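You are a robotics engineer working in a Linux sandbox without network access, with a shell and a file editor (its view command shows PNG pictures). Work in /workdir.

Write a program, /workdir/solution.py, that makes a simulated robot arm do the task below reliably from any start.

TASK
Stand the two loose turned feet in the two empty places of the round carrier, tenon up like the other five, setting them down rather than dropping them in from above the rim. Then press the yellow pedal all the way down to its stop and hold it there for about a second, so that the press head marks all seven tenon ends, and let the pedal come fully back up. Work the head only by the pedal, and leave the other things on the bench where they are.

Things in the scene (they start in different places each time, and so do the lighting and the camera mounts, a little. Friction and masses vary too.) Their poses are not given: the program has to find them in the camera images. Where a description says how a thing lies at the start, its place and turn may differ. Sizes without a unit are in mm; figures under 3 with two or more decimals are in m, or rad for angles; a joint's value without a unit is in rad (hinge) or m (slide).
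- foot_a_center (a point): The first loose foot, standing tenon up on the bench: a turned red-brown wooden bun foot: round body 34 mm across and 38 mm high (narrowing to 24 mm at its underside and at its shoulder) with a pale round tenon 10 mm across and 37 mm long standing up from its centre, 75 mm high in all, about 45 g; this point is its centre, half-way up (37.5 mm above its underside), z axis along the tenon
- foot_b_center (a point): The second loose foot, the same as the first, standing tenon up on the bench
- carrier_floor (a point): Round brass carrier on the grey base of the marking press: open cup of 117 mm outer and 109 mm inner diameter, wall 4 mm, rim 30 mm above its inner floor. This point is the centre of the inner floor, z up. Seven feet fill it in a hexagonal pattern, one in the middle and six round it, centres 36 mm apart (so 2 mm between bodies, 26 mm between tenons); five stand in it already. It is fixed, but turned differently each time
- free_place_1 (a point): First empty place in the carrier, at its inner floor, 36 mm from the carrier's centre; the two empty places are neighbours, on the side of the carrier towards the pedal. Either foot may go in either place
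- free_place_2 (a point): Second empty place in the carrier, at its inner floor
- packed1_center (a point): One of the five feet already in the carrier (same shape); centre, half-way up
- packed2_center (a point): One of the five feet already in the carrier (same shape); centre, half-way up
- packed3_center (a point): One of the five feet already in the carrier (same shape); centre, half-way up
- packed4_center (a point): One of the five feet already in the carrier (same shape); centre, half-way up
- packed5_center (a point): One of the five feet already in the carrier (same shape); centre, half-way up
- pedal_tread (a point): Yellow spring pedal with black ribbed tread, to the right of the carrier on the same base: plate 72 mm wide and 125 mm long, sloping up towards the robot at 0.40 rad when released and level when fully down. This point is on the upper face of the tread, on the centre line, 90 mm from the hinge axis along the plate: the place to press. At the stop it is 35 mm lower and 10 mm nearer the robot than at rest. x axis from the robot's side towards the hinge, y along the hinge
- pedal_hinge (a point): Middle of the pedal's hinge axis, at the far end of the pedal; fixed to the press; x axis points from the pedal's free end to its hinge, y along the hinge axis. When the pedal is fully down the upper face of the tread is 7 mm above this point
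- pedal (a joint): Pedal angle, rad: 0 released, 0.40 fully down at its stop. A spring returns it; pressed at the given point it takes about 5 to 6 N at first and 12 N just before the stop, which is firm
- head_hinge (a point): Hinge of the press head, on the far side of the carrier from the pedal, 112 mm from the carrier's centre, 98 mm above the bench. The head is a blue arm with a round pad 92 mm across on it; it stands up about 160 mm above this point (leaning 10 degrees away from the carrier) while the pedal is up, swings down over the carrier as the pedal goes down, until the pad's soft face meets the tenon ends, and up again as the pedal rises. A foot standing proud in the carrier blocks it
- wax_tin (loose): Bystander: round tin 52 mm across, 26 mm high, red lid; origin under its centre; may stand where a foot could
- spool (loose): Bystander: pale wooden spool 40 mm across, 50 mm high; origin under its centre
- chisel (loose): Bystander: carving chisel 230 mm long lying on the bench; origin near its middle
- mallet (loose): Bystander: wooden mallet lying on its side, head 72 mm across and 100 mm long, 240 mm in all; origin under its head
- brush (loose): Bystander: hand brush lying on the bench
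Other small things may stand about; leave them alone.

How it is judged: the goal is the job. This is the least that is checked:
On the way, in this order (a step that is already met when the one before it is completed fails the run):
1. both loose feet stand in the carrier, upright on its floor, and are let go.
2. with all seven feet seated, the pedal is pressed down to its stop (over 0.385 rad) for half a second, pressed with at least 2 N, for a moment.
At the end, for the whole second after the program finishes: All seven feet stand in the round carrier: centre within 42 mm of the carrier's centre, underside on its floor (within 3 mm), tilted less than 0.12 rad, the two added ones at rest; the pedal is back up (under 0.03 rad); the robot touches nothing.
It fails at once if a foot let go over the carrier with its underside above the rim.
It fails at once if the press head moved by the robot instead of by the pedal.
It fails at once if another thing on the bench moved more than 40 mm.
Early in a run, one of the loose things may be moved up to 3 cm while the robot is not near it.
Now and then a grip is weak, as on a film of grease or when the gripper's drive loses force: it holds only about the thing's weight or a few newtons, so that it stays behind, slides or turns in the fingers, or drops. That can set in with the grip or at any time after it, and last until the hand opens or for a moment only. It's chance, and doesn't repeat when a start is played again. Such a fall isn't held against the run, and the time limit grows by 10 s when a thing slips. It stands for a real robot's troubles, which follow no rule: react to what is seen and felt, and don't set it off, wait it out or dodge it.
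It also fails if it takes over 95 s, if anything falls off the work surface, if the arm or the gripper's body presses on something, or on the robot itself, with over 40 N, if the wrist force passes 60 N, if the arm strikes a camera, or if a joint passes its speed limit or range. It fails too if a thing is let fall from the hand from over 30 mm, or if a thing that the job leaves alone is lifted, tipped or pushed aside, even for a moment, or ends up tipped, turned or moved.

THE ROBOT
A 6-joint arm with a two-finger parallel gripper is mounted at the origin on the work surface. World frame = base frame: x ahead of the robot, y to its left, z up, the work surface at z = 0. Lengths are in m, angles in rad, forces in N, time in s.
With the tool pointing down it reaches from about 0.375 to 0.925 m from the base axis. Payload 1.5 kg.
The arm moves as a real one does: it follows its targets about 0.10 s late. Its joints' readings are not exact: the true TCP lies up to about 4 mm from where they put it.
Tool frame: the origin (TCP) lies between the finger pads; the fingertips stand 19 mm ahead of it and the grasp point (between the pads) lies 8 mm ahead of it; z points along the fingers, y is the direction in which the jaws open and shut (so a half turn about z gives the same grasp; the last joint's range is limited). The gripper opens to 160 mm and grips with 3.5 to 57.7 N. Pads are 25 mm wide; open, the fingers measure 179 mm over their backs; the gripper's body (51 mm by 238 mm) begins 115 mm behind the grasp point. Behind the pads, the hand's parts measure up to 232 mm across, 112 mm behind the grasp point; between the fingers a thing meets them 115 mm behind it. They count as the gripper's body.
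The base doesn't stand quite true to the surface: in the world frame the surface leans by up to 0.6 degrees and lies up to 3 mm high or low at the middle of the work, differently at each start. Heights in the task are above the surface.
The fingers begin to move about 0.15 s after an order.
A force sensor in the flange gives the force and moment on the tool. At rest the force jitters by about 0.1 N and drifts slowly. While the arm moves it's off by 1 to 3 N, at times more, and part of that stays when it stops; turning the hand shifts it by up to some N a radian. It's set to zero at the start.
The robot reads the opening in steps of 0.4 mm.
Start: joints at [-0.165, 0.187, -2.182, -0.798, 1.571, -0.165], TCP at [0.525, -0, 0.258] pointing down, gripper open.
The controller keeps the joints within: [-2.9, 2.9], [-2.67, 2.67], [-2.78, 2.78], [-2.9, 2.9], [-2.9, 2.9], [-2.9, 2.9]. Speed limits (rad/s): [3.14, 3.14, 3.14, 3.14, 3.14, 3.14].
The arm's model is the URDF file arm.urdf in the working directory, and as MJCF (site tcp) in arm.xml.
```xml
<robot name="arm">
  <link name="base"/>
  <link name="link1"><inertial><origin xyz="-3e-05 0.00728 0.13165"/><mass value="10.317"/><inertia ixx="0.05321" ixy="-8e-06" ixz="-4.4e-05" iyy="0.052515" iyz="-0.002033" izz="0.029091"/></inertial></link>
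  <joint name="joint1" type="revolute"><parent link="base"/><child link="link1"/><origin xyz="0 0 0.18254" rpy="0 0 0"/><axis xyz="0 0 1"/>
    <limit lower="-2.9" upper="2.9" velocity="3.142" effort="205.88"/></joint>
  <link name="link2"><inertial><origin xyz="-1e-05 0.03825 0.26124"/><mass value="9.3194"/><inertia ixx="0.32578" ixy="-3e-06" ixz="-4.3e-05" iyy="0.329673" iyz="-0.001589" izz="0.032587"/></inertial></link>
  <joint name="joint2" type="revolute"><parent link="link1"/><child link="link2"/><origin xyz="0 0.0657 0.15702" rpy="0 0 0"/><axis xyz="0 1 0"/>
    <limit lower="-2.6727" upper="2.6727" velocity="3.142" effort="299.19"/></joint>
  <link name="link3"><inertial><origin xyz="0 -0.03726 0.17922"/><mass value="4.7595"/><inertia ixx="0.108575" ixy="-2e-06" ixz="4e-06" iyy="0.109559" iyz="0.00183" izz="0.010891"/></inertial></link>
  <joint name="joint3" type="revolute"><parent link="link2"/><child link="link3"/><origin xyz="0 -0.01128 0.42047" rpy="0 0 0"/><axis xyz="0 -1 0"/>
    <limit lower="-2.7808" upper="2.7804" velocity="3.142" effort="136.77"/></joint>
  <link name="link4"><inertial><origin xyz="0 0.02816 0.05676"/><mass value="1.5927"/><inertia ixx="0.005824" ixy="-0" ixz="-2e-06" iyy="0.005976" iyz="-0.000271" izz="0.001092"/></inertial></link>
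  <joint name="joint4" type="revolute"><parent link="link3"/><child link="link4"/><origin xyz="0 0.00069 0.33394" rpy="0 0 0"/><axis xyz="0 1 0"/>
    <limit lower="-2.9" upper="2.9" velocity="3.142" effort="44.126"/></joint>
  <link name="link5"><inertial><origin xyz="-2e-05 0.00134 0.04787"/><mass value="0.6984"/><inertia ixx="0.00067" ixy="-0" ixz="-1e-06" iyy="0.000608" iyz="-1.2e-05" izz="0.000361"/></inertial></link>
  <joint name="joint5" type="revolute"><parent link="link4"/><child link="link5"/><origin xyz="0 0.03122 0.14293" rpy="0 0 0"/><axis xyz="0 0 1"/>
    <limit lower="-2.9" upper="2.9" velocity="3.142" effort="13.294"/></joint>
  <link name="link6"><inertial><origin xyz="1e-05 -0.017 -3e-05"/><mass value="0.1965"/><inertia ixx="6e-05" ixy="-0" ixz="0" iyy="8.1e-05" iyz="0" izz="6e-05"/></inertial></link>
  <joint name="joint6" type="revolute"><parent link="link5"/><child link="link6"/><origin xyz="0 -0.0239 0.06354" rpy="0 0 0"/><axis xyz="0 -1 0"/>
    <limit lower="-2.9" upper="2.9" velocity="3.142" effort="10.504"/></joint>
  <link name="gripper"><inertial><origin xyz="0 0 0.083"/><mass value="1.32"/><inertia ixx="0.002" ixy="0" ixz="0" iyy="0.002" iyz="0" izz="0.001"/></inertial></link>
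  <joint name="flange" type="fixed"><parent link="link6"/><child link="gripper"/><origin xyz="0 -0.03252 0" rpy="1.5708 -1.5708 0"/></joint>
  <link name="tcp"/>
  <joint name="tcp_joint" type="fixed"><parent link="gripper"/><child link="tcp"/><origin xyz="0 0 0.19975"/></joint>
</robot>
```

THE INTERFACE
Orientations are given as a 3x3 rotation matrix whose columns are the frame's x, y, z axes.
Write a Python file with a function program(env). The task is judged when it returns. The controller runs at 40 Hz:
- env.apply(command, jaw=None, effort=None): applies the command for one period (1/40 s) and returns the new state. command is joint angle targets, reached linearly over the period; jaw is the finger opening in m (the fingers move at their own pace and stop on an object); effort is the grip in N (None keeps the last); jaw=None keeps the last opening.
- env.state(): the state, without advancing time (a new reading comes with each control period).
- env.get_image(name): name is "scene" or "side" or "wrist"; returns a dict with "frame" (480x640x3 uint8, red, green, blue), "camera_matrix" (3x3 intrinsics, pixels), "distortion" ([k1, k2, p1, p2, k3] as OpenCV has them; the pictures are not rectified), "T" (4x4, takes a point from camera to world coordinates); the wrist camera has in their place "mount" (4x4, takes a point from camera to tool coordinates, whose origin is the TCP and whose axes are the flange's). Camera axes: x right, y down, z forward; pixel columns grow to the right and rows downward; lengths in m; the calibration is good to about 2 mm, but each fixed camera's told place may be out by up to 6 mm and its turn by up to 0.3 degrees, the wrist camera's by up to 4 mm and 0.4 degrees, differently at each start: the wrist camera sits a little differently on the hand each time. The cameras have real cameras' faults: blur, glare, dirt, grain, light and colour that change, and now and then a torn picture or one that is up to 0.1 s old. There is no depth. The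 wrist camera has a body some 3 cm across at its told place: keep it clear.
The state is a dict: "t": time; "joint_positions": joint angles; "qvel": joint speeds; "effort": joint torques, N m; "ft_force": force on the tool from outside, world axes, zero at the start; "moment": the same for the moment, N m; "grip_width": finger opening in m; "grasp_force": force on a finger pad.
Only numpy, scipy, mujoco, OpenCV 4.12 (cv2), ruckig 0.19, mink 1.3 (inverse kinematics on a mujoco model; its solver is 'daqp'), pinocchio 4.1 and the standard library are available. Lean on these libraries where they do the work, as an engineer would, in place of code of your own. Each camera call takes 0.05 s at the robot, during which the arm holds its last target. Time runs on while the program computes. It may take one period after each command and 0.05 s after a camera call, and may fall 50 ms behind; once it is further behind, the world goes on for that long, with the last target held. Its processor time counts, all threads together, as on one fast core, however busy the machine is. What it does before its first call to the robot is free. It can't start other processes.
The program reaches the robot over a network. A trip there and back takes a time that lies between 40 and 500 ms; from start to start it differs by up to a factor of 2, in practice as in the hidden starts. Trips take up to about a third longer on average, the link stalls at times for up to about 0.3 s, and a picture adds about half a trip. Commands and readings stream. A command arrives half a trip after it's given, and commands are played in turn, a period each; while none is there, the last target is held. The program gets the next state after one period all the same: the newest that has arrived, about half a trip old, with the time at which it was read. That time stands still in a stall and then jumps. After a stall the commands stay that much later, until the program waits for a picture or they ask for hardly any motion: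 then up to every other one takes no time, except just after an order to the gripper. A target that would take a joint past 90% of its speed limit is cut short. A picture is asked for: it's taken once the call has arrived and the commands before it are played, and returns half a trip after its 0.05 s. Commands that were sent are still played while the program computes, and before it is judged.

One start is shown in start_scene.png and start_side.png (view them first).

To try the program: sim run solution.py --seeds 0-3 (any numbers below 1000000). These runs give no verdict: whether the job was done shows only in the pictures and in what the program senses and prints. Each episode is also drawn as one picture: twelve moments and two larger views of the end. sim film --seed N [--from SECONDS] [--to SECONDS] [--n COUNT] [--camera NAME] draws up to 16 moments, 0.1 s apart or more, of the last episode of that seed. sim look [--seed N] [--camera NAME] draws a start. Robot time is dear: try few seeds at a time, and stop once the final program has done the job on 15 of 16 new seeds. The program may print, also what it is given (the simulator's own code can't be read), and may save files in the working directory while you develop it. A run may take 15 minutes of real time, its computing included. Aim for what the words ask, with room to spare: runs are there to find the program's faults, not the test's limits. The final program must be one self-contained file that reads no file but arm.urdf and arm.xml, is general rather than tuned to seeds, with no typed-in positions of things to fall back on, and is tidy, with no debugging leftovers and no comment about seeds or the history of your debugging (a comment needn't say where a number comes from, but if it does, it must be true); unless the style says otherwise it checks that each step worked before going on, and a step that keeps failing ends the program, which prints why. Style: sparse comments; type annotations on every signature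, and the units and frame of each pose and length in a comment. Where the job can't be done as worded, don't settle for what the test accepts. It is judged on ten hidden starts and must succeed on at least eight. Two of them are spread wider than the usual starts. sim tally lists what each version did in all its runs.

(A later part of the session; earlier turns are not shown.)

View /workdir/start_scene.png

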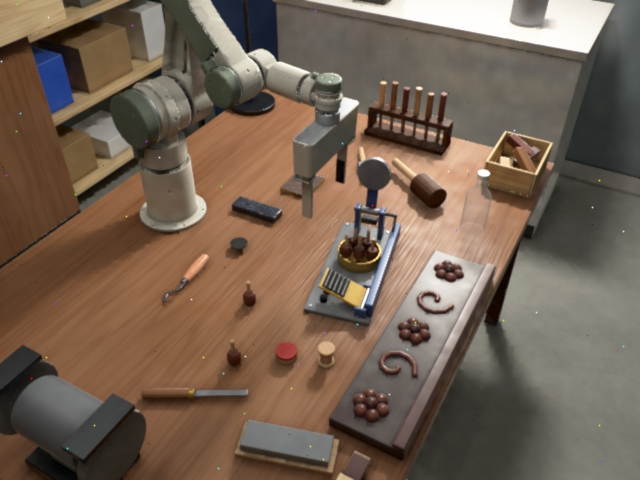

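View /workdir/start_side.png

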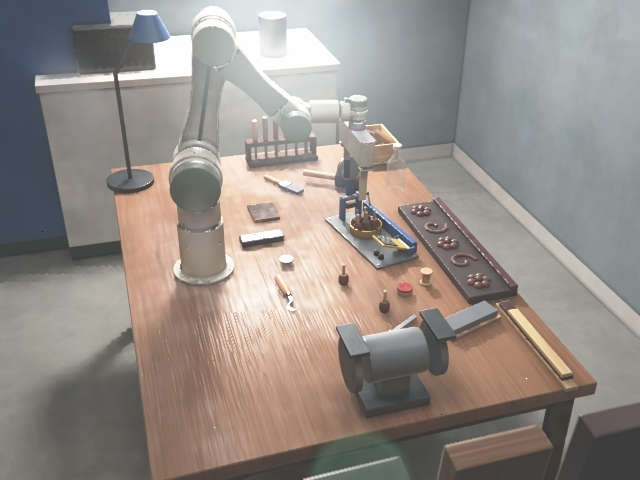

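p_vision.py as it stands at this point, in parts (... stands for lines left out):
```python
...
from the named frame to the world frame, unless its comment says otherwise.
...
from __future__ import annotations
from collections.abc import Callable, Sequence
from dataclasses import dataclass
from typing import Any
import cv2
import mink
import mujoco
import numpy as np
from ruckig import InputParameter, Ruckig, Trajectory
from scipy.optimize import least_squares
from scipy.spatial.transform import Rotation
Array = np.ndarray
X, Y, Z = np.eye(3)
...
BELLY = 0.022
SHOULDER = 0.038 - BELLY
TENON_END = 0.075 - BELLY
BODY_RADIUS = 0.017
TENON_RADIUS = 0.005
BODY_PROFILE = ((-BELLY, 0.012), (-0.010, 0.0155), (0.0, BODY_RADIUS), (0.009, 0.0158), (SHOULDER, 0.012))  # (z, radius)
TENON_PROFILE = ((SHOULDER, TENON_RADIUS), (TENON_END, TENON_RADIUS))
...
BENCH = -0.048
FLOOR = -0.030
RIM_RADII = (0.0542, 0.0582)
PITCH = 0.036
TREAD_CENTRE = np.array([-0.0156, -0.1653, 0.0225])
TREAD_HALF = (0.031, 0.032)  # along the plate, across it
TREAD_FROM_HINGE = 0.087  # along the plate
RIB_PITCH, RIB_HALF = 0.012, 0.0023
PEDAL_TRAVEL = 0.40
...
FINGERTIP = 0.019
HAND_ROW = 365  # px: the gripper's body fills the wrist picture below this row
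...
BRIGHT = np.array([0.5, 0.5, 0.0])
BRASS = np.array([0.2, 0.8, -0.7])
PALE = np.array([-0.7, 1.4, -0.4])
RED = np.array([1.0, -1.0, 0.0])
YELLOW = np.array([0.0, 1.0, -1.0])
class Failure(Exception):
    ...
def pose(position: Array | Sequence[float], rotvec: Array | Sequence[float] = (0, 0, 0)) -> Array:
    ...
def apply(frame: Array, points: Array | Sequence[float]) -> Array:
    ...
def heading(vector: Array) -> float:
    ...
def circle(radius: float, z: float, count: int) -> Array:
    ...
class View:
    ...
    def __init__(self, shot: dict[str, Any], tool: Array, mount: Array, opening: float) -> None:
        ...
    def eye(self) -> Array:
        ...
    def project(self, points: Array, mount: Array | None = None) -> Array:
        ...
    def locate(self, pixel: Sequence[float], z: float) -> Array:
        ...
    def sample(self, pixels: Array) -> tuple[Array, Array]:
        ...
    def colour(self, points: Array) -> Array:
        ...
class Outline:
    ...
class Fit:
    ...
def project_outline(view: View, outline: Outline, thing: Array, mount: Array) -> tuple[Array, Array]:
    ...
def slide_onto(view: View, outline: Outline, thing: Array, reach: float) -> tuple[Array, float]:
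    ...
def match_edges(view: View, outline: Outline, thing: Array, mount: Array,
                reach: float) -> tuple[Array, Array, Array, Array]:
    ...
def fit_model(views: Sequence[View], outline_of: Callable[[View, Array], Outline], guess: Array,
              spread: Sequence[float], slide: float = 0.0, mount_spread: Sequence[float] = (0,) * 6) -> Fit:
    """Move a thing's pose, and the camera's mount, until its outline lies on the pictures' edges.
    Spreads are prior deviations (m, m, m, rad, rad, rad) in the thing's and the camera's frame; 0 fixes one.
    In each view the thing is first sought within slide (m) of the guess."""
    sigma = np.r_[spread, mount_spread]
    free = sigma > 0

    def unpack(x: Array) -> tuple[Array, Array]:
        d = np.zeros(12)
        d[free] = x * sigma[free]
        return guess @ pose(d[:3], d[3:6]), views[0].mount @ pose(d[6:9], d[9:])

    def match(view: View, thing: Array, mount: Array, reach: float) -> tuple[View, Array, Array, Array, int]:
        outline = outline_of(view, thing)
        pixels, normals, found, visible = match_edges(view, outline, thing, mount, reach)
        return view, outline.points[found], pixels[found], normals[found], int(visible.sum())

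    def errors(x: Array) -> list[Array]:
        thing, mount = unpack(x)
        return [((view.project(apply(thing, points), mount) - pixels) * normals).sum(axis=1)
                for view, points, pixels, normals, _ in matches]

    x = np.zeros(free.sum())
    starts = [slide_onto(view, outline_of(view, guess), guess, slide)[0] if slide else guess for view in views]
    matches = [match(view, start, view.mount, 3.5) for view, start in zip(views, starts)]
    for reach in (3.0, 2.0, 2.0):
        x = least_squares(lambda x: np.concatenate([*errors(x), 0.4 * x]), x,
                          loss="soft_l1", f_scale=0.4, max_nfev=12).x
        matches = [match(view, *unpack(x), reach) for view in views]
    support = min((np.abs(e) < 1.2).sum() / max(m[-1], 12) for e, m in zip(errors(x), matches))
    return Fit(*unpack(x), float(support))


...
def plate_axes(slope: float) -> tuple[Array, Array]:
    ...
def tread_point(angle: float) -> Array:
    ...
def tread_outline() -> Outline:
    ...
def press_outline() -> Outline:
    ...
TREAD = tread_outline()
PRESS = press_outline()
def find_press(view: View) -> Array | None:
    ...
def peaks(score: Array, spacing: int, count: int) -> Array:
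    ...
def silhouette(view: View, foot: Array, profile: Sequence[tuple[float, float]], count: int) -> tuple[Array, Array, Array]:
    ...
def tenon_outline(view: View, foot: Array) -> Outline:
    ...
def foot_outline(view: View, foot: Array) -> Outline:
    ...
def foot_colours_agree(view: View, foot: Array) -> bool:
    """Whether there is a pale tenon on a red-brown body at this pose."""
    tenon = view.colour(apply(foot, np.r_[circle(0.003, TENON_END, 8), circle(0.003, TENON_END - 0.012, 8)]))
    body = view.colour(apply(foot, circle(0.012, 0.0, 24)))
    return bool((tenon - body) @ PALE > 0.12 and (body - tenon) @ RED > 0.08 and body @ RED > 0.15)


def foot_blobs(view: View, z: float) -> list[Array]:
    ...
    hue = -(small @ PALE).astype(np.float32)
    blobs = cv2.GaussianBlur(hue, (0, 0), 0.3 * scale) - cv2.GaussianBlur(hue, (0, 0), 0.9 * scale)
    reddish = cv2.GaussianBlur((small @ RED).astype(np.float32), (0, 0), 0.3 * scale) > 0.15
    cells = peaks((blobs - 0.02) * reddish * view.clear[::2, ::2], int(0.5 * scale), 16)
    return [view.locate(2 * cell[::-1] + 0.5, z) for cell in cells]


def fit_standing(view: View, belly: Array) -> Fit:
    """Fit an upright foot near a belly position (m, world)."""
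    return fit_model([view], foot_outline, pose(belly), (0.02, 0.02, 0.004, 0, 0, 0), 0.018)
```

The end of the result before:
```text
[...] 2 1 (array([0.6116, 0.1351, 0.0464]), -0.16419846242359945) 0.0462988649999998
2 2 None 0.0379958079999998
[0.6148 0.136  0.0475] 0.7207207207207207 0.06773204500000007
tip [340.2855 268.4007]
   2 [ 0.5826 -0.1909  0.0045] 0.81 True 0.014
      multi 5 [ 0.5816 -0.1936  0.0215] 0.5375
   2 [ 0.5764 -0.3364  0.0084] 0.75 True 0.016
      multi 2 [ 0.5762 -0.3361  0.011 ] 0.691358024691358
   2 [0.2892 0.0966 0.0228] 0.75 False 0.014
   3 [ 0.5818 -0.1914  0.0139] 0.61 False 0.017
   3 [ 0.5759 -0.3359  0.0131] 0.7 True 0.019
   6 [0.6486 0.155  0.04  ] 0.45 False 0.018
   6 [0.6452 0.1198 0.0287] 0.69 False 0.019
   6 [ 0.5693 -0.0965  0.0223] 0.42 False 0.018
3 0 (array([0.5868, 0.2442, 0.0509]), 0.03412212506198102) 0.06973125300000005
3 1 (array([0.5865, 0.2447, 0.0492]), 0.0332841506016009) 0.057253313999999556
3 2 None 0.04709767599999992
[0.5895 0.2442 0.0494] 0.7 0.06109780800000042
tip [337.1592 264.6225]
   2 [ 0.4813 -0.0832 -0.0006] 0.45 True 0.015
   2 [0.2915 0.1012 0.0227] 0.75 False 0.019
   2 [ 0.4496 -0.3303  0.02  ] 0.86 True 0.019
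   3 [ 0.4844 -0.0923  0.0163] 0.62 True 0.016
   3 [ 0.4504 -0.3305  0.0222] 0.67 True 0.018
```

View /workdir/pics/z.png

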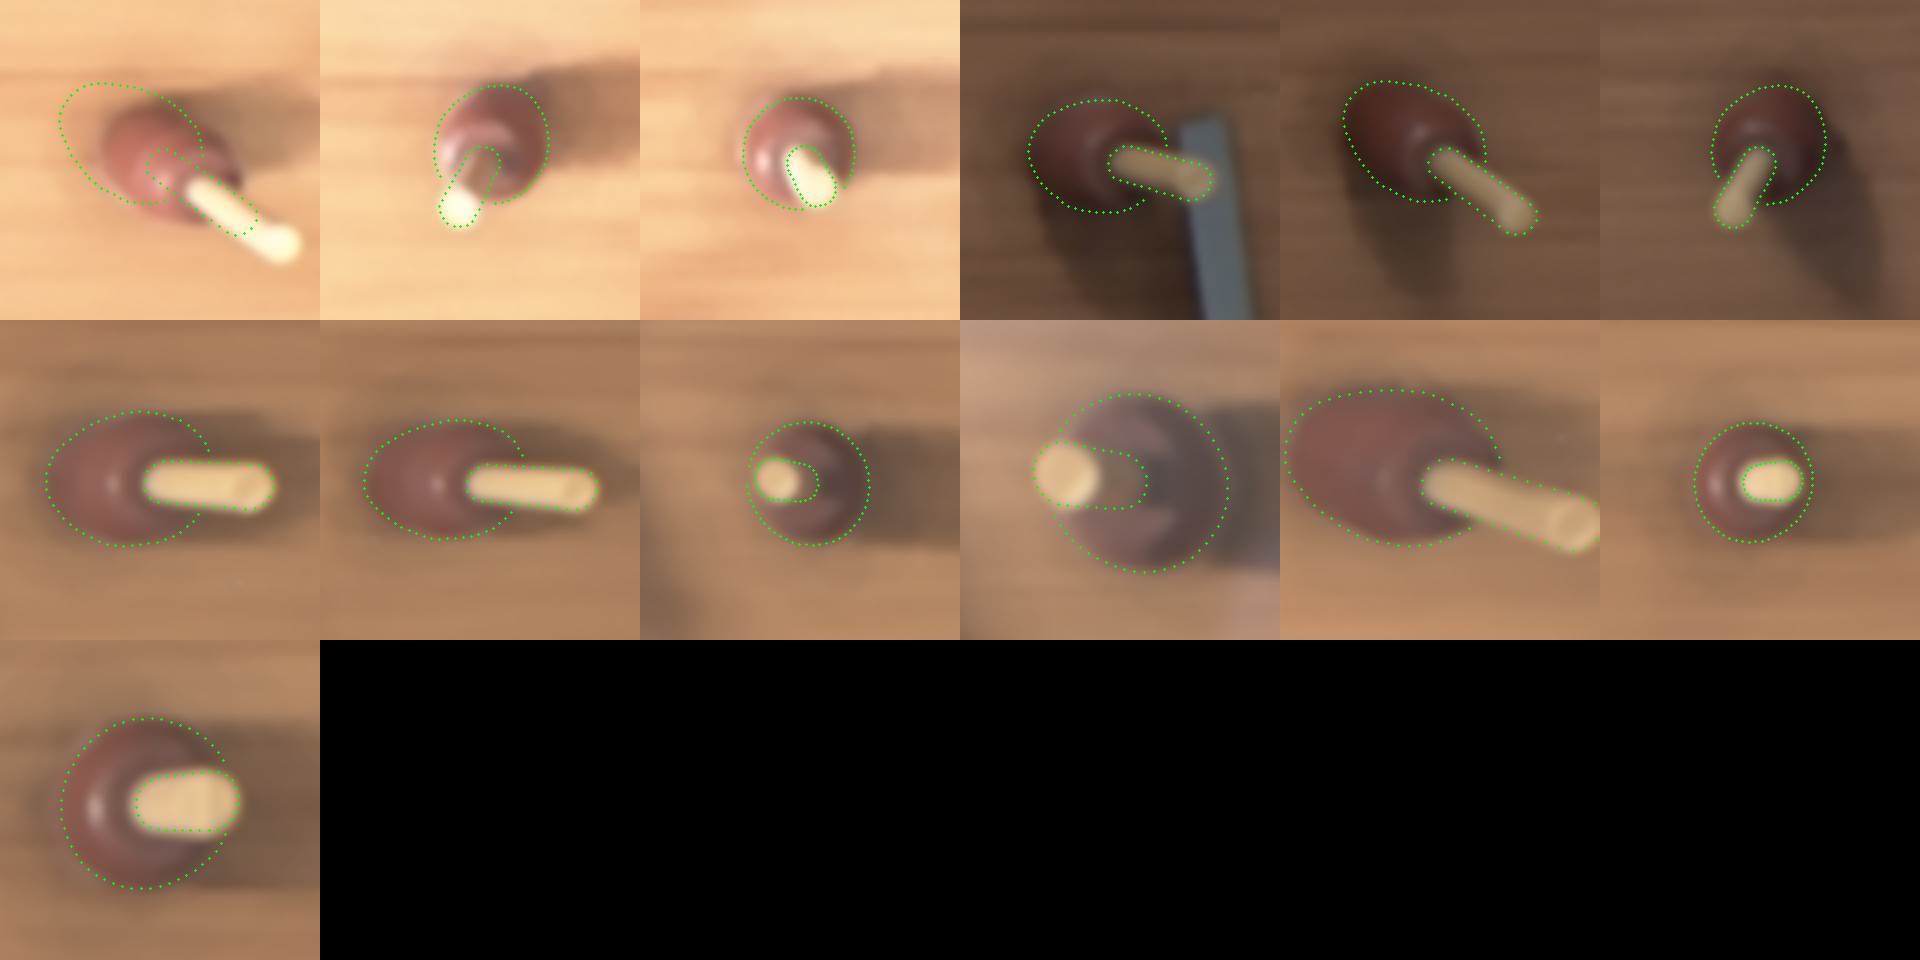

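```bash
cd /workdir; python3 - <<'E'
s=open('p_vision.py').read()
s=s.replace("d[free] = x * sigma[free]","d[free] = x[1:] * sigma[free]")
s=s.replace("- pixels) * normals).sum(axis=1)\n","- pixels) * normals).sum(axis=1) - 0.3 * x[0]\n")
s=s.replace("x = np.zeros(free.sum())","x = np.zeros(1 + free.sum())  # x[0]: how far light areas spill over dark ones")
s=s.replace("np.r_[circle(0.003, TENON_END, 8), circle(0.003, TENON_END - 0.012, 8)]","circle(0.003, TENON_END - 0.002, 8)")
s=s[:s.index("def fit_standing")]
s+='''def fit_standing(view: View, belly: Array) -> Fit:
    """Fit an upright foot near a belly position (m, world)."""
    return fit_model([view], foot_outline, pose(belly), (0.02, 0.02, 0, 0, 0, 0), 0.018)


def is_foot(view: View, fit: Fit) -> bool:
    return fit.support > 0.45 and foot_colours_agree(view, fit.pose)


def seat(press: Array, angle: float | None) -> Array:
    """Upright pose of a foot seated in the carrier at a bearing (rad, press frame), or in its middle."""
    x, y = (0, 0) if angle is None else PITCH * np.array([np.cos(angle), np.sin(angle)])
    return pose(apply(press, (x, y, FLOOR + BELLY)))


def tenon_contrast(view: View, foot: Array) -> float:
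    """How much paler the tenon's end is than the shoulder about it, if a foot is at this pose."""
    end = view.colour(apply(foot, circle(0.0035, TENON_END, 12)))
    around = view.colour(apply(foot, circle(0.0075, TENON_END, 16)))
    shoulder = view.colour(apply(foot, circle(0.012, SHOULDER, 16)))
    return float((2 * end - around - shoulder) @ PALE)


def is_empty(view: View, place: Array) -> bool:
    """Whether brass rather than red-brown wood shows at a place in the carrier."""
    return bool(view.colour(apply(place, circle(0.010, 0.005, 24))) @ (YELLOW - RED) > 0)


def fit_packed(view: View, place: Array) -> Fit:
    return fit_model([view], foot_outline, place, (0.004, 0.004, 0, 0, 0, 0), 0.004)


def find_places(view: View, press: Array) -> list[Array] | None:
    """Poses of the carrier's seven places, from the feet that stand in it."""
    sixths = np.arange(6) * np.pi / 3
    turn = max(np.arange(0, np.pi / 3, 0.03),
               key=lambda a: np.sort([tenon_contrast(view, seat(press, a + s)) for s in sixths])[2:].sum())
    errors = []
    for angle in turn + sixths:
        if not is_empty(view, seat(press, angle)):
            fit = fit_packed(view, seat(press, angle))
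            bearing = heading(apply(np.linalg.inv(press), fit.pose[:3, 3]))
            if fit.support > 0.3:
                errors.append(np.sin(bearing - angle))
    if len(errors) < 3:
        return None
    return [seat(press, None)] + [seat(press, angle) for angle in turn + np.median(errors) + sixths]
'''
open('p_vision.py','w').write(s)
E
cat > p_robot.py <<'E'


# ---------------------------------------------------------------- the robot

PERIOD = 0.025  # s
TURN_RADIUS = 0.22  # m of path that one rad of turning counts for


def hand(position: Array | Sequence[float], yaw: float) -> Array:
    """Tool pose pointing down, TCP at position (m, world), the camera's side at heading yaw (rad, world)."""
    return pose(position, yaw * Z) @ pose((0, 0, 0), np.pi * X)


def shifted(frame: Array, offset: Array) -> Array:
    """A pose moved by offset (m, world)."""
    return pose(offset) @ frame


class Robot:
    def __init__(self, env: Any) -> None:
        self.env = env
        self.model = mujoco.MjModel.from_xml_path("arm.xml")
        self.configuration = mink.Configuration(self.model)
        self.task = mink.FrameTask("tcp", "site", position_cost=1.0, orientation_cost=1.0)
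        self.mount: Array | None = None  # camera to tool, once calibrated
        self.state = env.state()
        self.joints = np.array(self.state["joint_positions"])  # rad, as last commanded
        self.target = self.forward(self.joints)  # tool pose, as last commanded
        self.forces = [np.zeros(3)] * 3  # N, world: the latest readings
        self.zero = np.zeros(3)
        self.stale = 0  # periods since the last new reading
        self.last_held = self.target  # tool pose at which the jaws last had something between them

    def forward(self, joints: Array) -> Array:
        """Tool pose at joint angles (rad)."""
        self.configuration.update(joints)
        return self.configuration.get_transform_frame_to_world("tcp", "site").as_matrix()

    def inverse(self, tool: Array, joints: Array) -> Array:
        """Joint angles (rad) for a tool pose close to the one at the given angles."""
        self.configuration.update(joints)
        self.task.set_target(mink.SE3.from_matrix(tool))
        for _ in range(2):
            velocity = mink.solve_ik(self.configuration, [self.task], 1.0, "daqp", damping=1e-8)
            self.configuration.integrate_inplace(velocity, 1.0)
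        if np.abs(self.task.compute_error(self.configuration)).max() > 0.002:
            raise Failure(f"the arm cannot reach {tool[:3, 3].round(3)}")
        return self.configuration.q.copy()

    @property
    def tool(self) -> Array:
        """Tool pose by the joints' readings."""
        return self.forward(self.state["joint_positions"])

    @property
    def force(self) -> Array:
        """Force on the tool (N, world) since the last tare."""
        return np.mean(self.forces, axis=0) - self.zero

    @property
    def opening(self) -> float:
        """Finger opening (m)."""
        return float(self.state["grip_width"])

    def step(self, tool: Array | None = None, jaw: float | None = None, effort: float | None = None) -> None:
        """One control period, towards a tool pose and a finger opening (m) if given."""
        if tool is not None:
            self.joints, self.target = self.inverse(tool, self.joints), tool
        before, self.state = self.state["t"], self.env.apply(self.joints, jaw=jaw, effort=effort)
        self.stale = self.stale + 1 if self.state["t"] == before else 0
        self.forces = [*self.forces[1:], np.array(self.state["ft_force"])]
        if self.opening > 1.4 * TENON_RADIUS:
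            self.last_held = self.tool

    def wait_until(self, done: Callable[[], bool], timeout: float) -> bool:
        for _ in range(round(timeout / PERIOD)):
            self.step()
            if done():
                return True
        return False

    def settle(self) -> None:
        self.wait_until(lambda: np.abs(self.state["joint_positions"] - self.joints).max() < 0.002
                        and np.abs(self.state["qvel"]).max() < 0.012, 1.5)

    def tare(self) -> None:
        self.settle()
        readings = []
        for _ in range(6):
            self.step()
            readings.append(self.forces[-1])
        self.zero = np.mean(readings, axis=0)

    def path(self, start: Array, stops: Sequence[Array], speed: float) -> list[Array]:
        """Tool poses, one per period, along straight legs at up to speed (m/s), with rounded corners."""
        legs, begin = [], 0.0
        for a, b in zip([start, *stops], stops):
            shift, turn = b[:3, 3] - a[:3, 3], Rotation.from_matrix(b[:3, :3] @ a[:3, :3].T).as_rotvec()
            length = max(np.hypot(np.linalg.norm(shift), TURN_RADIUS * np.linalg.norm(turn)), 1e-5)
            limits, profile = InputParameter(1), Trajectory(1)
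            limits.target_position = [1.0]
            limits.max_velocity, limits.max_acceleration, limits.max_jerk = [speed / length], [1.1 / length], [7 / length]
            Ruckig(1).calculate(limits, profile)
            if legs:
                begin -= min(0.3, 0.4 * profile.duration, 0.4 * legs[-1][1].duration)
            legs.append((begin, profile, shift, turn))
            begin += profile.duration
        poses = []
        for t in np.arange(PERIOD, begin + PERIOD, PERIOD):
            tool = start.copy()
            for leg_begin, profile, shift, turn in legs:
                share = profile.at_time(float(np.clip(t - leg_begin, 0, profile.duration)))[0][0]
                tool[:3, :3] = cv2.Rodrigues(share * turn)[0] @ tool[:3, :3]
                tool[:3, 3] += share * shift
            poses.append(tool)
        return poses

    def move(self, *stops: Array, speed: float = 0.4) -> None:
        """Move through tool poses at up to speed (m/s)."""
        for tool in self.path(self.target, stops, speed):
            self.step(tool)

    def look(self) -> View:
        self.settle()
        shot = self.env.get_image("wrist")
        self.state = self.env.state()
        return View(shot, self.tool, shot["mount"] if self.mount is None else self.mount, self.opening)

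    def open_to(self, opening: float) -> None:
        """Open the fingers to a width (m) and wait for them."""
        self.step(jaw=opening)
        if not self.wait_until(lambda: self.opening > opening - 0.002, 2.0):
            raise Failure("the fingers do not open")

    def grip(self, width: float) -> bool:
        """Close the fingers; whether they hold something of this width (m)."""
        self.step(jaw=0.0, effort=GRIP)
        self.wait_until(lambda: self.opening < width - 0.004
                        or (self.opening < width + 0.003 and self.state["grasp_force"] > 0.6 * GRIP), 1.2)
        self.wait_until(lambda: False, 0.1)
        return self.holds(width)

    def holds(self, width: float) -> bool:
        """Whether the fingers are stopped at this width (m)."""
        return abs(self.opening - width) < 0.004

    def lower(self, depth: float) -> float:
        """Lower a held foot that should land after depth (m), yielding to side forces, until it
        bears on something or is well past that depth. Returns how far it went (m)."""
        self.tare()
        start, offset, speed = self.target, np.zeros(3), 0.0
        while self.force[2] < CONTACT and -offset[2] < depth + 0.004:
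            wanted = np.clip(3 * (depth - 0.002 + offset[2]), 0.005, 0.035)
            speed = 0.0 if self.stale > 2 else min(wanted, speed + 0.004)
            offset[2] -= speed * PERIOD
            side = self.force[:2]
            excess = max(np.linalg.norm(side) - 2.5, 0.0)
            if excess and not self.stale:
                offset[:2] = np.clip(offset[:2] + min(0.002 * excess, 0.006) * PERIOD * side / np.linalg.norm(side), -0.005, 0.005)
            self.step(shifted(start, offset))
        if self.force[2] >= CONTACT:
            offset[2] = max(offset[2], self.tool[2, 3] - start[2, 3])
            self.move(shifted(start, offset))
        return float(-offset[2])
E
cat > p_job.py <<'E'


# ---------------------------------------------------------------- the job

GRIP = 14.0  # N
CONTACT = 3.5  # N
PEDAL_FORCE = 22.0  # N: well over the spring's 12 N, so the stop takes the rest
GRASP_HEIGHT = SHOULDER + 0.009 + FINGERTIP  # m: TCP above a held foot's belly
SURVEY_HEIGHT = 0.32  # m, world: the fingertips clear the raised head
TRAVEL_HEIGHT = 0.16  # m above the bench: the fingertips clear all but the head
# TCP x, y (m, world) from which the wrist camera covers the arm's reach.
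LEFT_SWEEP = ((0.53, 0.10), (0.66, 0.18), (0.45, 0.28), (0.60, -0.12))
RIGHT_SWEEP = ((0.50, -0.26), (0.50, -0.46), (0.66, -0.30), (0.42, -0.10), (0.48, 0.16))


class Job:
    def __init__(self, robot: Robot) -> None:
        self.robot = robot
        self.press = np.eye(4)  # pose
        self.places: list[Array] = []  # poses of seated feet
        self.sighted: list[Array] = []  # m, world: bellies of loose feet

    @property
    def yaw(self) -> float:
        """Hand heading (rad, world) that keeps the gripper's long body across the press, clear of the head."""
        return heading(self.press[:3, 1])

    @property
    def bench(self) -> float:
        """Height of the bench (m, world) at the press."""
        return float(self.press[2, 3] + BENCH)

    def over_press(self, x: float, y: float, height: float) -> Array:
        """Tool pose at x, y (m, press frame) and a height above the bench (m)."""
        return hand(apply(self.press, (x, y, BENCH + height)), self.yaw)

    def lookout(self) -> Array:
        """Tool pose between pedal and carrier, with the camera above the carrier."""
        return self.over_press(0.0, -0.085, TRAVEL_HEIGHT)

    def survey_press(self) -> View:
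        """Find the press, then fit it and the camera's mount to views from opposite sides."""
        robot = self.robot
        robot.move(hand((*robot.target[:2, 3], SURVEY_HEIGHT), 0.0))
        for spot in LEFT_SWEEP * 2:
            robot.move(hand((*spot, SURVEY_HEIGHT), 0.0))
            overview = robot.look()
            if (press := find_press(overview)) is not None:
                self.press = press
                break
        else:
            raise Failure("the press was not found")
        for _ in range(3):
            spot = self.lookout()[:3, 3]
            robot.move(hand(spot, self.yaw - np.pi / 2 - 0.01), hand(spot, self.yaw - np.pi))
            opposite = robot.look()
            robot.move(hand(spot, self.yaw - np.pi + 0.1) if False else hand(spot, self.yaw - 0.001))
            view = robot.look()
            fit = fit_model([overview, opposite, view], lambda *_: PRESS, self.press,
                            (0.01, 0.01, 0.005, 0.006, 0.006, 0.03), 0.012, (0.003, 0.003, 0.0005, 0.004, 0.004, 0.004))
            log("press", fit.pose[:3, 3], heading(fit.pose[:3, 0]), fit.support, "mount", 1e3 * (fit.mount - view.mount)[:3, 3])
            if fit.support > 0.55:
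                self.press = fit.pose
                robot.mount = view.mount = fit.mount
                return view
        raise Failure("the views of the press do not agree")

    def survey_carrier(self, view: View) -> None:
        for _ in range(3):
            self.places = find_places(view, self.press) or []
            if self.places and sum(is_empty(view, place) for place in self.places) == 2:
                return
            view = self.robot.look()
        raise Failure("the carrier does not show five feet and two empty places")

    def inspect(self) -> list[Array]:
        """Look into the carrier; the poses of its empty places."""
        self.robot.move(shifted(self.robot.target, max(self.bench + TRAVEL_HEIGHT - self.robot.target[2, 3], 0) * Z), self.lookout())
        view = self.robot.look()
        for place in self.places:
            fit = fit_packed(view, place)
            log("place", is_empty(view, place), 1e3 * (fit.pose - place)[:2, 3], fit.support, tenon_contrast(view, fit.pose))
        return [place for place in self.places if is_empty(view, place)]

    def loose_feet(self, view: View) -> list[Array]:
        """Poses of the feet seen outside the carrier."""
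        feet: list[Array] = []
        for blob in foot_blobs(view, self.bench + BELLY):
            if np.linalg.norm(blob[:2] - self.press[:2, 3]) < RIM_RADII[1] + 0.01:
                continue
            fit = fit_standing(view, blob)
            if is_foot(view, fit) and all(np.linalg.norm((fit.pose - foot)[:3, 3]) > 0.025 for foot in feet):
                log("  foot", fit.pose[:3, 3], fit.support)
                feet.append(fit.pose)
        return feet

    def pick_yaw(self, point: Array) -> float:
        return self.yaw + 0.6 * min(heading(point), 0)

    def search(self) -> None:
        for spot in RIGHT_SWEEP:
            self.robot.move(hand((*spot, 0.28), self.pick_yaw(np.array(spot))))
            self.sighted = [foot[:3, 3] for foot in self.loose_feet(self.robot.look())]
            if self.sighted:
                return
        raise Failure("no loose foot was found")

    def measure_foot(self, near: Array) -> Array | None:
        robot, yaw = self.robot, self.pick_yaw(near)
        robot.step(jaw=0.06)
        above = hand((*near[:2], self.bench + TRAVEL_HEIGHT), yaw)
        robot.move(above @ pose(-0.06 * X))
        first = robot.look()
        feet = [foot for foot in self.loose_feet(first) if np.linalg.norm(foot[:3, 3] - near) < 0.06]
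        if not feet:
            return None
        foot = min(feet, key=lambda foot: np.linalg.norm(foot[:3, 3] - near))
        robot.move(hand(foot[:3, 3] + (GRASP_HEIGHT + 0.05) * Z, yaw))
        second = robot.look()
        fit = fit_model([first, second], foot_outline, foot, (0.01, 0.01, 0.006, 0, 0, 0), 0.008)
        log("measured", fit.pose[:3, 3], fit.support, "bench", self.bench)
        return fit.pose if is_foot(second, fit) else None

    def transfer(self, foot: Array, place: Array) -> None:
        robot = self.robot
        robot.step(jaw=0.028)
        grasp = hand(foot[:3, 3] + GRASP_HEIGHT * Z, heading(robot.target[:3, 0]))
        robot.move(grasp, speed=0.15)
        robot.settle()
        log("grip", robot.grip(2 * TENON_RADIUS), robot.opening)
        robot.look()
        hover = 0.047
        seated = hand(place[:3, 3] + GRASP_HEIGHT * Z, self.yaw)
        high = seated[2, 3] + 0.085
        robot.move(shifted(grasp, (high - grasp[2, 3]) * Z), shifted(seated, 0.085 * Z), shifted(seated, hover * Z), speed=0.3)
        robot.look()
        depth = robot.lower(hover)
        log("lowered", depth - hover, robot.force, robot.opening, 1e3 * (robot.target - seated)[:3, 3])
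        robot.look()
        robot.open_to(0.022)

    def work_pedal(self) -> None:
        robot = self.robot
        robot.step(jaw=0.0, effort=GRIP)

        def at(angle: float) -> Array:
            return hand(apply(self.press, tread_point(angle)) + FINGERTIP * Z, self.yaw)

        robot.move(shifted(at(0), (robot.target[2, 3] - at(0)[2, 3]) * Z), at(-0.12))
        robot.tare()
        angle = -0.12
        while robot.force[2] < PEDAL_FORCE and angle < PEDAL_TRAVEL + 0.1:
            angle += PERIOD * (robot.stale <= 2) * np.clip(3 * (PEDAL_TRAVEL - 0.04 - angle), 0.04, 0.35)
            robot.step(at(angle))
            log("pedal", angle, robot.force, 1e3 * (robot.tool - at(PEDAL_TRAVEL))[2, 3])
        for _ in range(48):
            angle += PERIOD * (not robot.stale) * np.clip(0.002 * (PEDAL_FORCE - robot.force[2]), -0.04, 0.04)
            robot.step(at(angle))
            log("hold", angle, robot.force, 1e3 * (robot.tool - at(PEDAL_TRAVEL))[2, 3])
        robot.look()
        robot.move(at(0.2), at(-0.12), speed=0.06)

    def run(self) -> None:
        self.survey_carrier(self.survey_press())
        empty = self.inspect()
        for _ in range(4):
            if not empty:
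                break
            if not self.sighted:
                self.search()
            foot = self.measure_foot(self.sighted.pop(0))
            if foot is not None:
                self.transfer(foot, empty[0])
                empty = self.inspect()
        self.work_pedal()
        self.inspect()


def program(env: Any) -> None:
    try:
        Job(Robot(env)).run()
    except Failure as failure:
        print(f"Stopped: {failure}.")
E
cat > p_dev.py <<'E'


import pickle as _pk
np.set_printoptions(precision=4, suppress=True, linewidth=200)
_ENV=[None]
def log(*a):
    print(f"{_ENV[0].t:6.2f}", *[round(float(x),4) if isinstance(x,(float,np.floating)) else x for x in a])
class _Rec:
    def __init__(s,env): s.env=env; s.t=0; s.log=[]; s.shots=[]; s.hook=None
    def state(s): return s.env.state()
    def apply(s,q,jaw=None,effort=None):
        if s.hook: jaw,effort=s.hook(s,jaw,effort)
        st=s.env.apply(q,jaw=jaw,effort=effort); s.t=st['t']; s.log.append((np.array(q),jaw,st)); return st
    def get_image(s,n):
        im=s.env.get_image(n); s.shots.append(dict(im,state=s.env.state(),cal=_JOB[0].robot.mount if _JOB else None,press=_JOB[0].press if _JOB else None)); return im
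_JOB=[]
_init=Job.__init__
def _i(self,r): _init(self,r); _JOB[:]=[self]
Job.__init__=_i
_program=program
def program(env):
    r=_Rec(env); _ENV[0]=r
    r.hook=globals().get('HOOK')
    try: _program(r)
    finally:
        import os,time
        n='data/r_%d.pkl'%(int(r.shots[0]['frame'].sum())%100000); _pk.dump((r.shots,r.log),open(n,'wb')); print(n)
E
cat p_vision.py p_robot.py p_job.py p_dev.py > dev.py; sim run dev.py --seeds 0
```

```text
seed 0: ran (47.75 s, 1.02 s of it while the program computed)
  peaks (forces smoothed over 0.04 s; joint_speed as a share of its limit): {'wrist_N': 32.14, 'joint_speed': 0.58}
  printed:
      7.05 press [0.6025 0.1931 0.0504] -0.201 0.6124 mount [ 2.9764 -1.8453  0.6656]
      7.90 place False [-0.0922  0.6773] 0.6364 0.8191
      7.90 place False [ 0.8809 -0.2066] 0.6829 0.4998
      7.90 place False [0.5526 1.1889] 0.6707 0.6773
      7.90 place False [-1.0303  2.2173] 0.4318 0.6723
      7.90 place False [-1.8564  0.5901] 0.4773 0.7257
      7.90 place True [ 4.0629 -2.9856] 0.1477 0.1498
      7.90 place True [-5.6618 -1.5931] 0.1477 0.1297
     10.00   foot [ 0.4154 -0.1785  0.0244] 0.775
     10.00   foot [ 0.4905 -0.3096  0.0244] 0.95
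     11.80   foot [ 0.4904 -0.31    0.0244] 0.9136
     11.80   foot [ 0.4162 -0.1796  0.0244] 0.9545
     13.12 measured [ 0.4159 -0.1793  0.0272] 0.8 bench 0.0024
     14.81 grip True 0.0095
     20.20 lowered -0.0055 [-1.3089  0.0613  9.2767] 0.0095 [ 0.     -0.      5.5254]
     22.35 place False [-0.0471  1.2459] 0.5909 0.8728
     22.35 place False [1.0407 0.4029] 0.7073 0.4609
     22.35 place False [0.6046 1.6269] 0.7037 0.6332
     22.35 place False [-1.3461  1.7058] 0.5682 0.7765
     22.35 place False [-1.9917  0.7926] 0.5227 0.7187
     22.35 place False [-0.3353 -0.0421] 0.6932 0.7867
     22.35 place True [-1.0866 -0.4148] 0.1591 0.0883
     24.85   foot [ 0.4921 -0.31    0.0244] 1.0
     26.14 measured [ 0.4918 -0.3096  0.0272] 0.575 bench 0.0024
     27.92 grip True 0.0095
     34.14 lowered -0.0045 [-3.201   1.2512  9.201 ] 0.0095 [ 0.     -0.      4.4907]
     36.33 place False [0.1982 1.0274] 0.5227 0.8957
     36.33 place False [1.0347 0.0484] 0.6951 0.4612
     36.33 place False [0.7414 1.5655] 0.716 0.6691
     36.33 place False [-1.0806  1.6377] 0.6023 0.7578
     36.33 place False [-1.8372  0.7454] 0.5568 0.7193
     36.33 place False [-0.0854 -0.3601] 0.6364 0.7986
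     36.33 place False [ 0.8669 -0.3727] 0.5114 0.6222
     38.23 pedal -0.1113 [ 0.2426 -0.2872 -0.0557] 45.0347
     38.27 pedal -0.1025 [ 0.4044 -0.3596 -0.0681] 45.0458
     38.29 pedal -0.0938 [ 0.4958 -0.2099 -0.0289] 45.0548
     38.31 pedal -0.085 [ 0.6413 -0.1843 -0.092 ] 45.0521
     38.33 pedal -0.0763 [ 0.7244 -0.0894  0.0247] 45.0334
     38.35 pedal -0.0675 [ 0.7088 -0.2163  0.078 ] 45.005
     38.38 pedal -0.0588 [ 0.7694 -0.2884  0.1689] 44.9786
     38.41 pedal -0.05 [ 0.7899 -0.5016  0.2301] 44.9629
     38.43 pedal -0.0413 [ 0.9325 -0.7032  0.5319] 44.8245
     38.45 pedal -0.0325 [ 0.9215 -0.5235  0.718 ] 44.5901
     38.48 pedal -0.0238 [ 0.8902 -0.1311  0.8113] 43.7368
     38.51 pedal -0.015 [0.6248 0.013  0.684 ] 42.8332
     38.53 pedal -0.0063 [0.4735 0.1654 0.7949] 41.8255
     38.56 pedal 0.0025 [ 0.3814 -0.0222  1.4133] 40.8929
     38.59 pedal 0.0112 [-0.2627  0.0865  3.6915] 40.4093
     38.61 pedal 0.02 [-1.2995  0.0632  6.3358] 40.2139
     38.64 pedal 0.0287 [-2.5581  0.4163  8.865 ] 39.5272
     38.67 pedal 0.0375 [-3.018   0.7368  9.4468] 38.7835
     38.68 pedal 0.0462 [-2.6649  0.9272  9.5583] 38.2583
     38.71 pedal 0.055 [-2.147   0.9127  9.1381] 37.5013
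     38.74 pedal 0.0637 [-1.8287  0.9345  9.0857] 36.5816
     38.75 pedal 0.0725 [-1.7745  0.9571  8.9669] 36.3546
     38.79 pedal 0.0812 [-1.8193  0.6668  9.2304] 35.228
     38.82 pedal 0.09 [-1.8524  0.7284  9.3331] 34.5247
     38.83 pedal 0.0987 [-2.1648  0.6843  9.6989] 34.0532
     38.86 pedal 0.1075 [-2.3665  0.9453  9.8042] 33.3436
     38.88 pedal 0.1162 [-2.4355  0.6379  9.9474] 32.6351
     38.92 pedal 0.125 [-2.2329  0.7183  9.9874] 31.6985
     38.93 pedal 0.1337 [-2.0658  0.8949  9.8221] 31.2269
     38.97 pedal 0.1425 [-1.9017  1.3706  9.8732] 30.2806
     38.98 pedal 0.1512 [-1.8767  1.6292  9.9201] 29.8019
     39.02 pedal 0.16 [-2.0254  1.5384 10.2863] 28.8454
     39.03 pedal 0.1687 [-2.1378  1.2314 10.3264] 28.3637
     39.06 pedal 0.1775 [-2.427   1.0257 10.43  ] 27.6402
     39.09 pedal 0.1862 [-2.5343  1.3279 10.4981] 26.6722
     39.11 pedal 0.195 [-2.7262  1.7388 10.5592] 26.1857
     39.13 pedal 0.2037 [-2.7597  1.9119 10.5852] 25.4517
     39.15 pedal 0.2125 [-2.7832  1.8837 10.4977] 24.9636
     39.19 pedal 0.2213 [-2.8025  1.63   10.5104] 23.7358
     39.22 pedal 0.23 [-3.0475  1.4425 10.5785] 22.9933
     39.23 pedal 0.2388 [-3.2478  1.2623 10.6316] 22.4988
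     39.27 pedal 0.2475 [-3.2895  1.1146 10.74  ] 21.5051
     39.28 pedal 0.2559 [-3.1429  0.8157 10.9141] 21.0076
     39.32 pedal 0.2637 [-2.9862  0.4982 11.1264] 20.0112
     39.33 pedal 0.271 [-3.0185  0.7081 11.4641] 19.5119
     39.36 pedal 0.2776 [-3.0264  1.0963 11.5486] 18.7545
     39.39 pedal 0.2838 [-3.003   1.3707 11.7654] 17.7497
     39.41 pedal 0.2895 [-2.8238  1.0471 11.7932] 17.2455
     39.44 pedal 0.2948 [-2.732   0.6396 11.9877] 16.2349
     39.45 pedal 0.2997 [-2.9023  0.2586 12.0965] 15.9837
     39.48 pedal 0.3042 [-3.0953  0.2813 12.1271] 14.9883
     39.52 pedal 0.3084 [-3.2925  0.5054 11.9156] 14.0446
     39.53 pedal 0.3123 [-3.069   0.7213 11.6842] 13.6048
     39.55 pedal 0.3159 [-2.8631  0.7823 11.496 ] 13.1832
     39.58 pedal 0.3192 [-2.6635  0.7406 11.6025] 12.4056
     39.62 pedal 0.3222 [-2.405   0.787  12.0213] 11.7096
     39.63 pedal 0.3251 [-2.3389  0.846  12.373 ] 11.391
     39.66 pedal 0.3277 [-2.3669  0.9146 12.5041] 10.9472
     39.67 pedal 0.3301 [-2.6619  0.9128 12.4053] 10.6677
     39.70 pedal 0.3323 [-2.7116  0.7946 12.4179] 10.2837
     39.73 pedal 0.3344 [-2.6217  0.6152 12.5252] 9.8128
     39.77 pedal 0.3363 [-2.6911  0.4832 12.4468] 9.3912
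     39.78 pedal 0.3381 [-2.8631  0.4007 12.3786] 9.1976
     39.81 pedal 0.3398 [-3.0037  0.324  12.2602] 8.9274
     39.83 pedal 0.3413 [-2.8086  0.4371 12.2412] 8.6687
     39.87 pedal 0.3427 [-2.8097  0.5596 12.3049] 8.369
     39.88 pedal 0.344 [-2.7671  0.679  12.3924] 8.2236
     39.91 pedal 0.3452 [-2.9375  0.567  12.6098] 8.0247
     39.94 pedal 0.3463 [-2.7864  0.6678 12.4769] 7.7836
     39.97 pedal 0.3473 [-2.8023  0.7123 12.3611] 7.6178
     39.98 pedal 0.3483 [-2.7903  0.7584 12.0897] 7.5672
     40.01 pedal 0.3493 [-2.9076  0.6448 12.1268] 7.3693
     40.04 pedal 0.3503 [-2.917   0.6798 12.1537] 7.1889
     40.06 pedal 0.3513 [-2.963   0.7599 12.0802] 7.1104
     40.08 pedal 0.3523 [-3.0344  0.7063 12.0061] 6.9945
     40.11 pedal 0.3533 [-3.0659  0.6767 11.9787] 6.8882
     40.14 pedal 0.3543 [-3.006   0.5249 12.0818] 6.7566
     40.17 pedal 0.3553 [-2.8523  0.6891 12.2095] 6.6635
     40.18 pedal 0.3563 [-2.7205  0.7301 12.097 ] 6.6059
     40.21 pedal 0.3573 [-2.7641  0.7859 12.0726] 6.524
     40.23 pedal 0.3583 [-2.8384  0.6432 12.0379] 6.4411
     40.27 pedal 0.3593 [-3.0927  0.5068 12.2317] 6.3296
     40.28 pedal 0.3603 [-3.1767  0.6012 12.3886] 6.2738
     40.30 pedal 0.3613 [-3.3439  0.6673 12.4665] 6.2167
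     40.33 pedal 0.3623 [-3.2647  0.6    12.4506] 6.1346
     40.37 pedal 0.3633 [-3.2237  0.5447 12.512 ] 5.9939
     40.38 pedal 0.3643 [-3.1387  0.5195 12.5345] 5.938
     40.41 pedal 0.3653 [-3.3024  0.6901 12.6382] 5.8538
     40.43 pedal 0.3663 [-3.4514  0.6417 12.7275] 5.7673
     40.45 pedal 0.3673 [-3.6376  0.6829 12.8131] 5.7131
     40.48 pedal 0.3683 [-3.6348  0.5617 13.0371] 5.603
     40.52 pedal 0.3693 [-3.6387  0.5852 13.0998] 5.4908
     40.53 pedal 0.3703 [-3.573   0.5395 13.244 ] 5.4382
     40.57 pedal 0.3713 [-3.6877  0.6811 13.5147] 5.3336
     40.59 pedal 0.3723 [-4.1281  0.7905 14.2042] 5.3031
     40.62 pedal 0.3733 [-4.7631  0.9277 15.169 ] 5.2949
     40.64 pedal 0.3743 [-5.4416  1.0204 16.1947] 5.2661
     40.66 pedal 0.3753 [-5.7835  0.9576 17.1895] 5.2476
     40.68 pedal 0.3763 [-6.2414  0.7726 18.1876] 5.2307
     40.71 pedal 0.3773 [-6.7946  0.7204 19.0257] 5.2124
     40.73 pedal 0.3783 [-7.5416  0.7495 19.8966] 5.1924
     40.77 pedal 0.3793 [-8.2685  0.9123 20.8176] 5.1654
     40.78 pedal 0.3803 [-8.69    0.9657 21.6516] 5.1542
     40.82 pedal 0.3813 [-9.1095  1.1955 22.5925] 5.1247
     40.83 hold 0.3813 [-9.5643  1.3392 23.2666] 5.1089
     40.87 hold 0.3812 [-10.3128   1.5831  24.2593] 5.0844
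     40.88 hold 0.3811 [-11.0061   1.5816  25.1163] 5.0681
     40.92 hold 0.381 [-11.5641   1.5813  26.3173] 5.0434
     40.92 hold 0.3807 [-12.0926   1.412   27.0234] 5.0394
     40.96 hold 0.3805 [-12.5328   1.2982  27.9383] 5.0106
     40.98 hold 0.3802 [-13.0804   1.2656  28.4937] 4.9925
     41.01 hold 0.3799 [-13.5114   1.3074  29.454 ] 4.9801
     41.04 hold 0.3795 [-13.9081   1.4992  29.9024] 4.9771
     41.07 hold 0.3791 [-13.8755   1.4351  30.2214] 4.9785
     41.08 hold 0.3787 [-13.809    1.3459  30.127 ] 4.9788
     41.12 hold 0.3783 [-13.7735   1.2954  30.0483] 4.982
     41.14 hold 0.3779 [-13.9235   1.3556  30.0105] 4.9787
     41.15 hold 0.3775 [-13.9619   1.4531  30.1676] 4.9811
     41.18 hold 0.3771 [-13.9316   1.3434  30.0533] 4.9788
     41.21 hold 0.3767 [-13.9062   1.2679  30.0438] 4.9807
     41.23 hold 0.3763 [-13.8662   1.1014  29.8562] 4.9825
     41.26 hold 0.3759 [-13.8162   1.1315  29.9477] 4.9833
     41.28 hold 0.3755 [-13.7544   1.1491  29.8931] 4.9815
     41.30 hold 0.3751 [-13.7293   1.3045  29.9014] 4.9804
     41.33 hold 0.3747 [-13.805    1.3105  29.8911] 4.9795
     41.37 hold 0.3743 [-13.9098   1.3745  29.8687] 4.9808
     41.38 hold 0.3739 [-13.9025   1.2864  29.8833] 4.9776
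     41.41 hold 0.3735 [-13.8996   1.3083  29.9741] 4.9802
     41.43 hold 0.3731 [-13.7909   1.3089  29.9875] 4.9793
     41.46 hold 0.3727 [-13.7985   1.2975  29.8903] 4.9802
     41.48 hold 0.3723 [-13.6506   1.4419  29.6365] 4.9822
     41.52 hold 0.3719 [-13.5104   1.4941  29.3288] 5.0011
     41.53 hold 0.3716 [-13.3125   1.4715  29.0031] 5.0059
     41.57 hold 0.3712 [-13.0767   1.2205  28.5743] 5.018
     41.59 hold 0.3709 [-12.9001   1.1084  28.1912] 5.0229
     41.61 hold 0.3706 [-12.6281   1.1984  27.8529] 5.0297
     41.62 hold 0.3703 [-12.4811   1.2579  27.4329] 5.036
     41.66 hold 0.37 [-12.1328   1.4765  27.0818] 5.0476
     41.68 hold 0.3698 [-12.0322   1.5613  26.6541] 5.0554
     41.71 hold 0.3695 [-11.788    1.4058  26.1964] 5.0658
     41.73 hold 0.3693 [-11.7499   1.1208  25.7973] 5.071
     41.76 hold 0.3691 [-11.4101   1.0664  25.4234] 5.0812
     41.78 hold 0.369 [-11.1068   1.201   25.1505] 5.0877
     41.82 hold 0.3688 [-10.7347   1.1738  24.7773] 5.0957
     41.83 hold 0.3687 [-10.4435   1.0546  24.4852] 5.1022
     41.87 hold 0.3685 [-10.3144   1.0946  24.2352] 5.1089
     41.88 hold 0.3684 [-10.2474   1.2302  24.0086] 5.1121
     41.91 hold 0.3683 [-10.0876   1.2527  23.6985] 5.1148
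     41.93 hold 0.3682 [-9.9324  1.173  23.4917] 5.1207
     41.96 hold 0.3682 [-9.6378  1.0252 23.432 ] 5.1275
     41.98 hold 0.3681 [-9.48    1.005  23.2544] 5.1304
     42.01 hold 0.368 [-9.3267  0.951  23.079 ] 5.1327
     46.08 place False [0.3078 0.8409] 0.5568 0.8923
     46.08 place False [ 0.885  -0.0357] 0.6707 0.4824
     46.08 place False [0.5942 1.1458] 0.6951 0.6934
     46.08 place False [-1.0283  1.4155] 0.5568 0.7611
     46.08 place False [-2.0879  0.4882] 0.5341 0.7152
     46.08 place False [-0.0814 -0.4006] 0.6932 0.8348
     46.08 place False [ 0.7918 -0.9155] 0.5227 0.581
    data/r_58437.pkl
seed 0 drawn, picture: /workdir/pics/film_6_0.png
1 run
```

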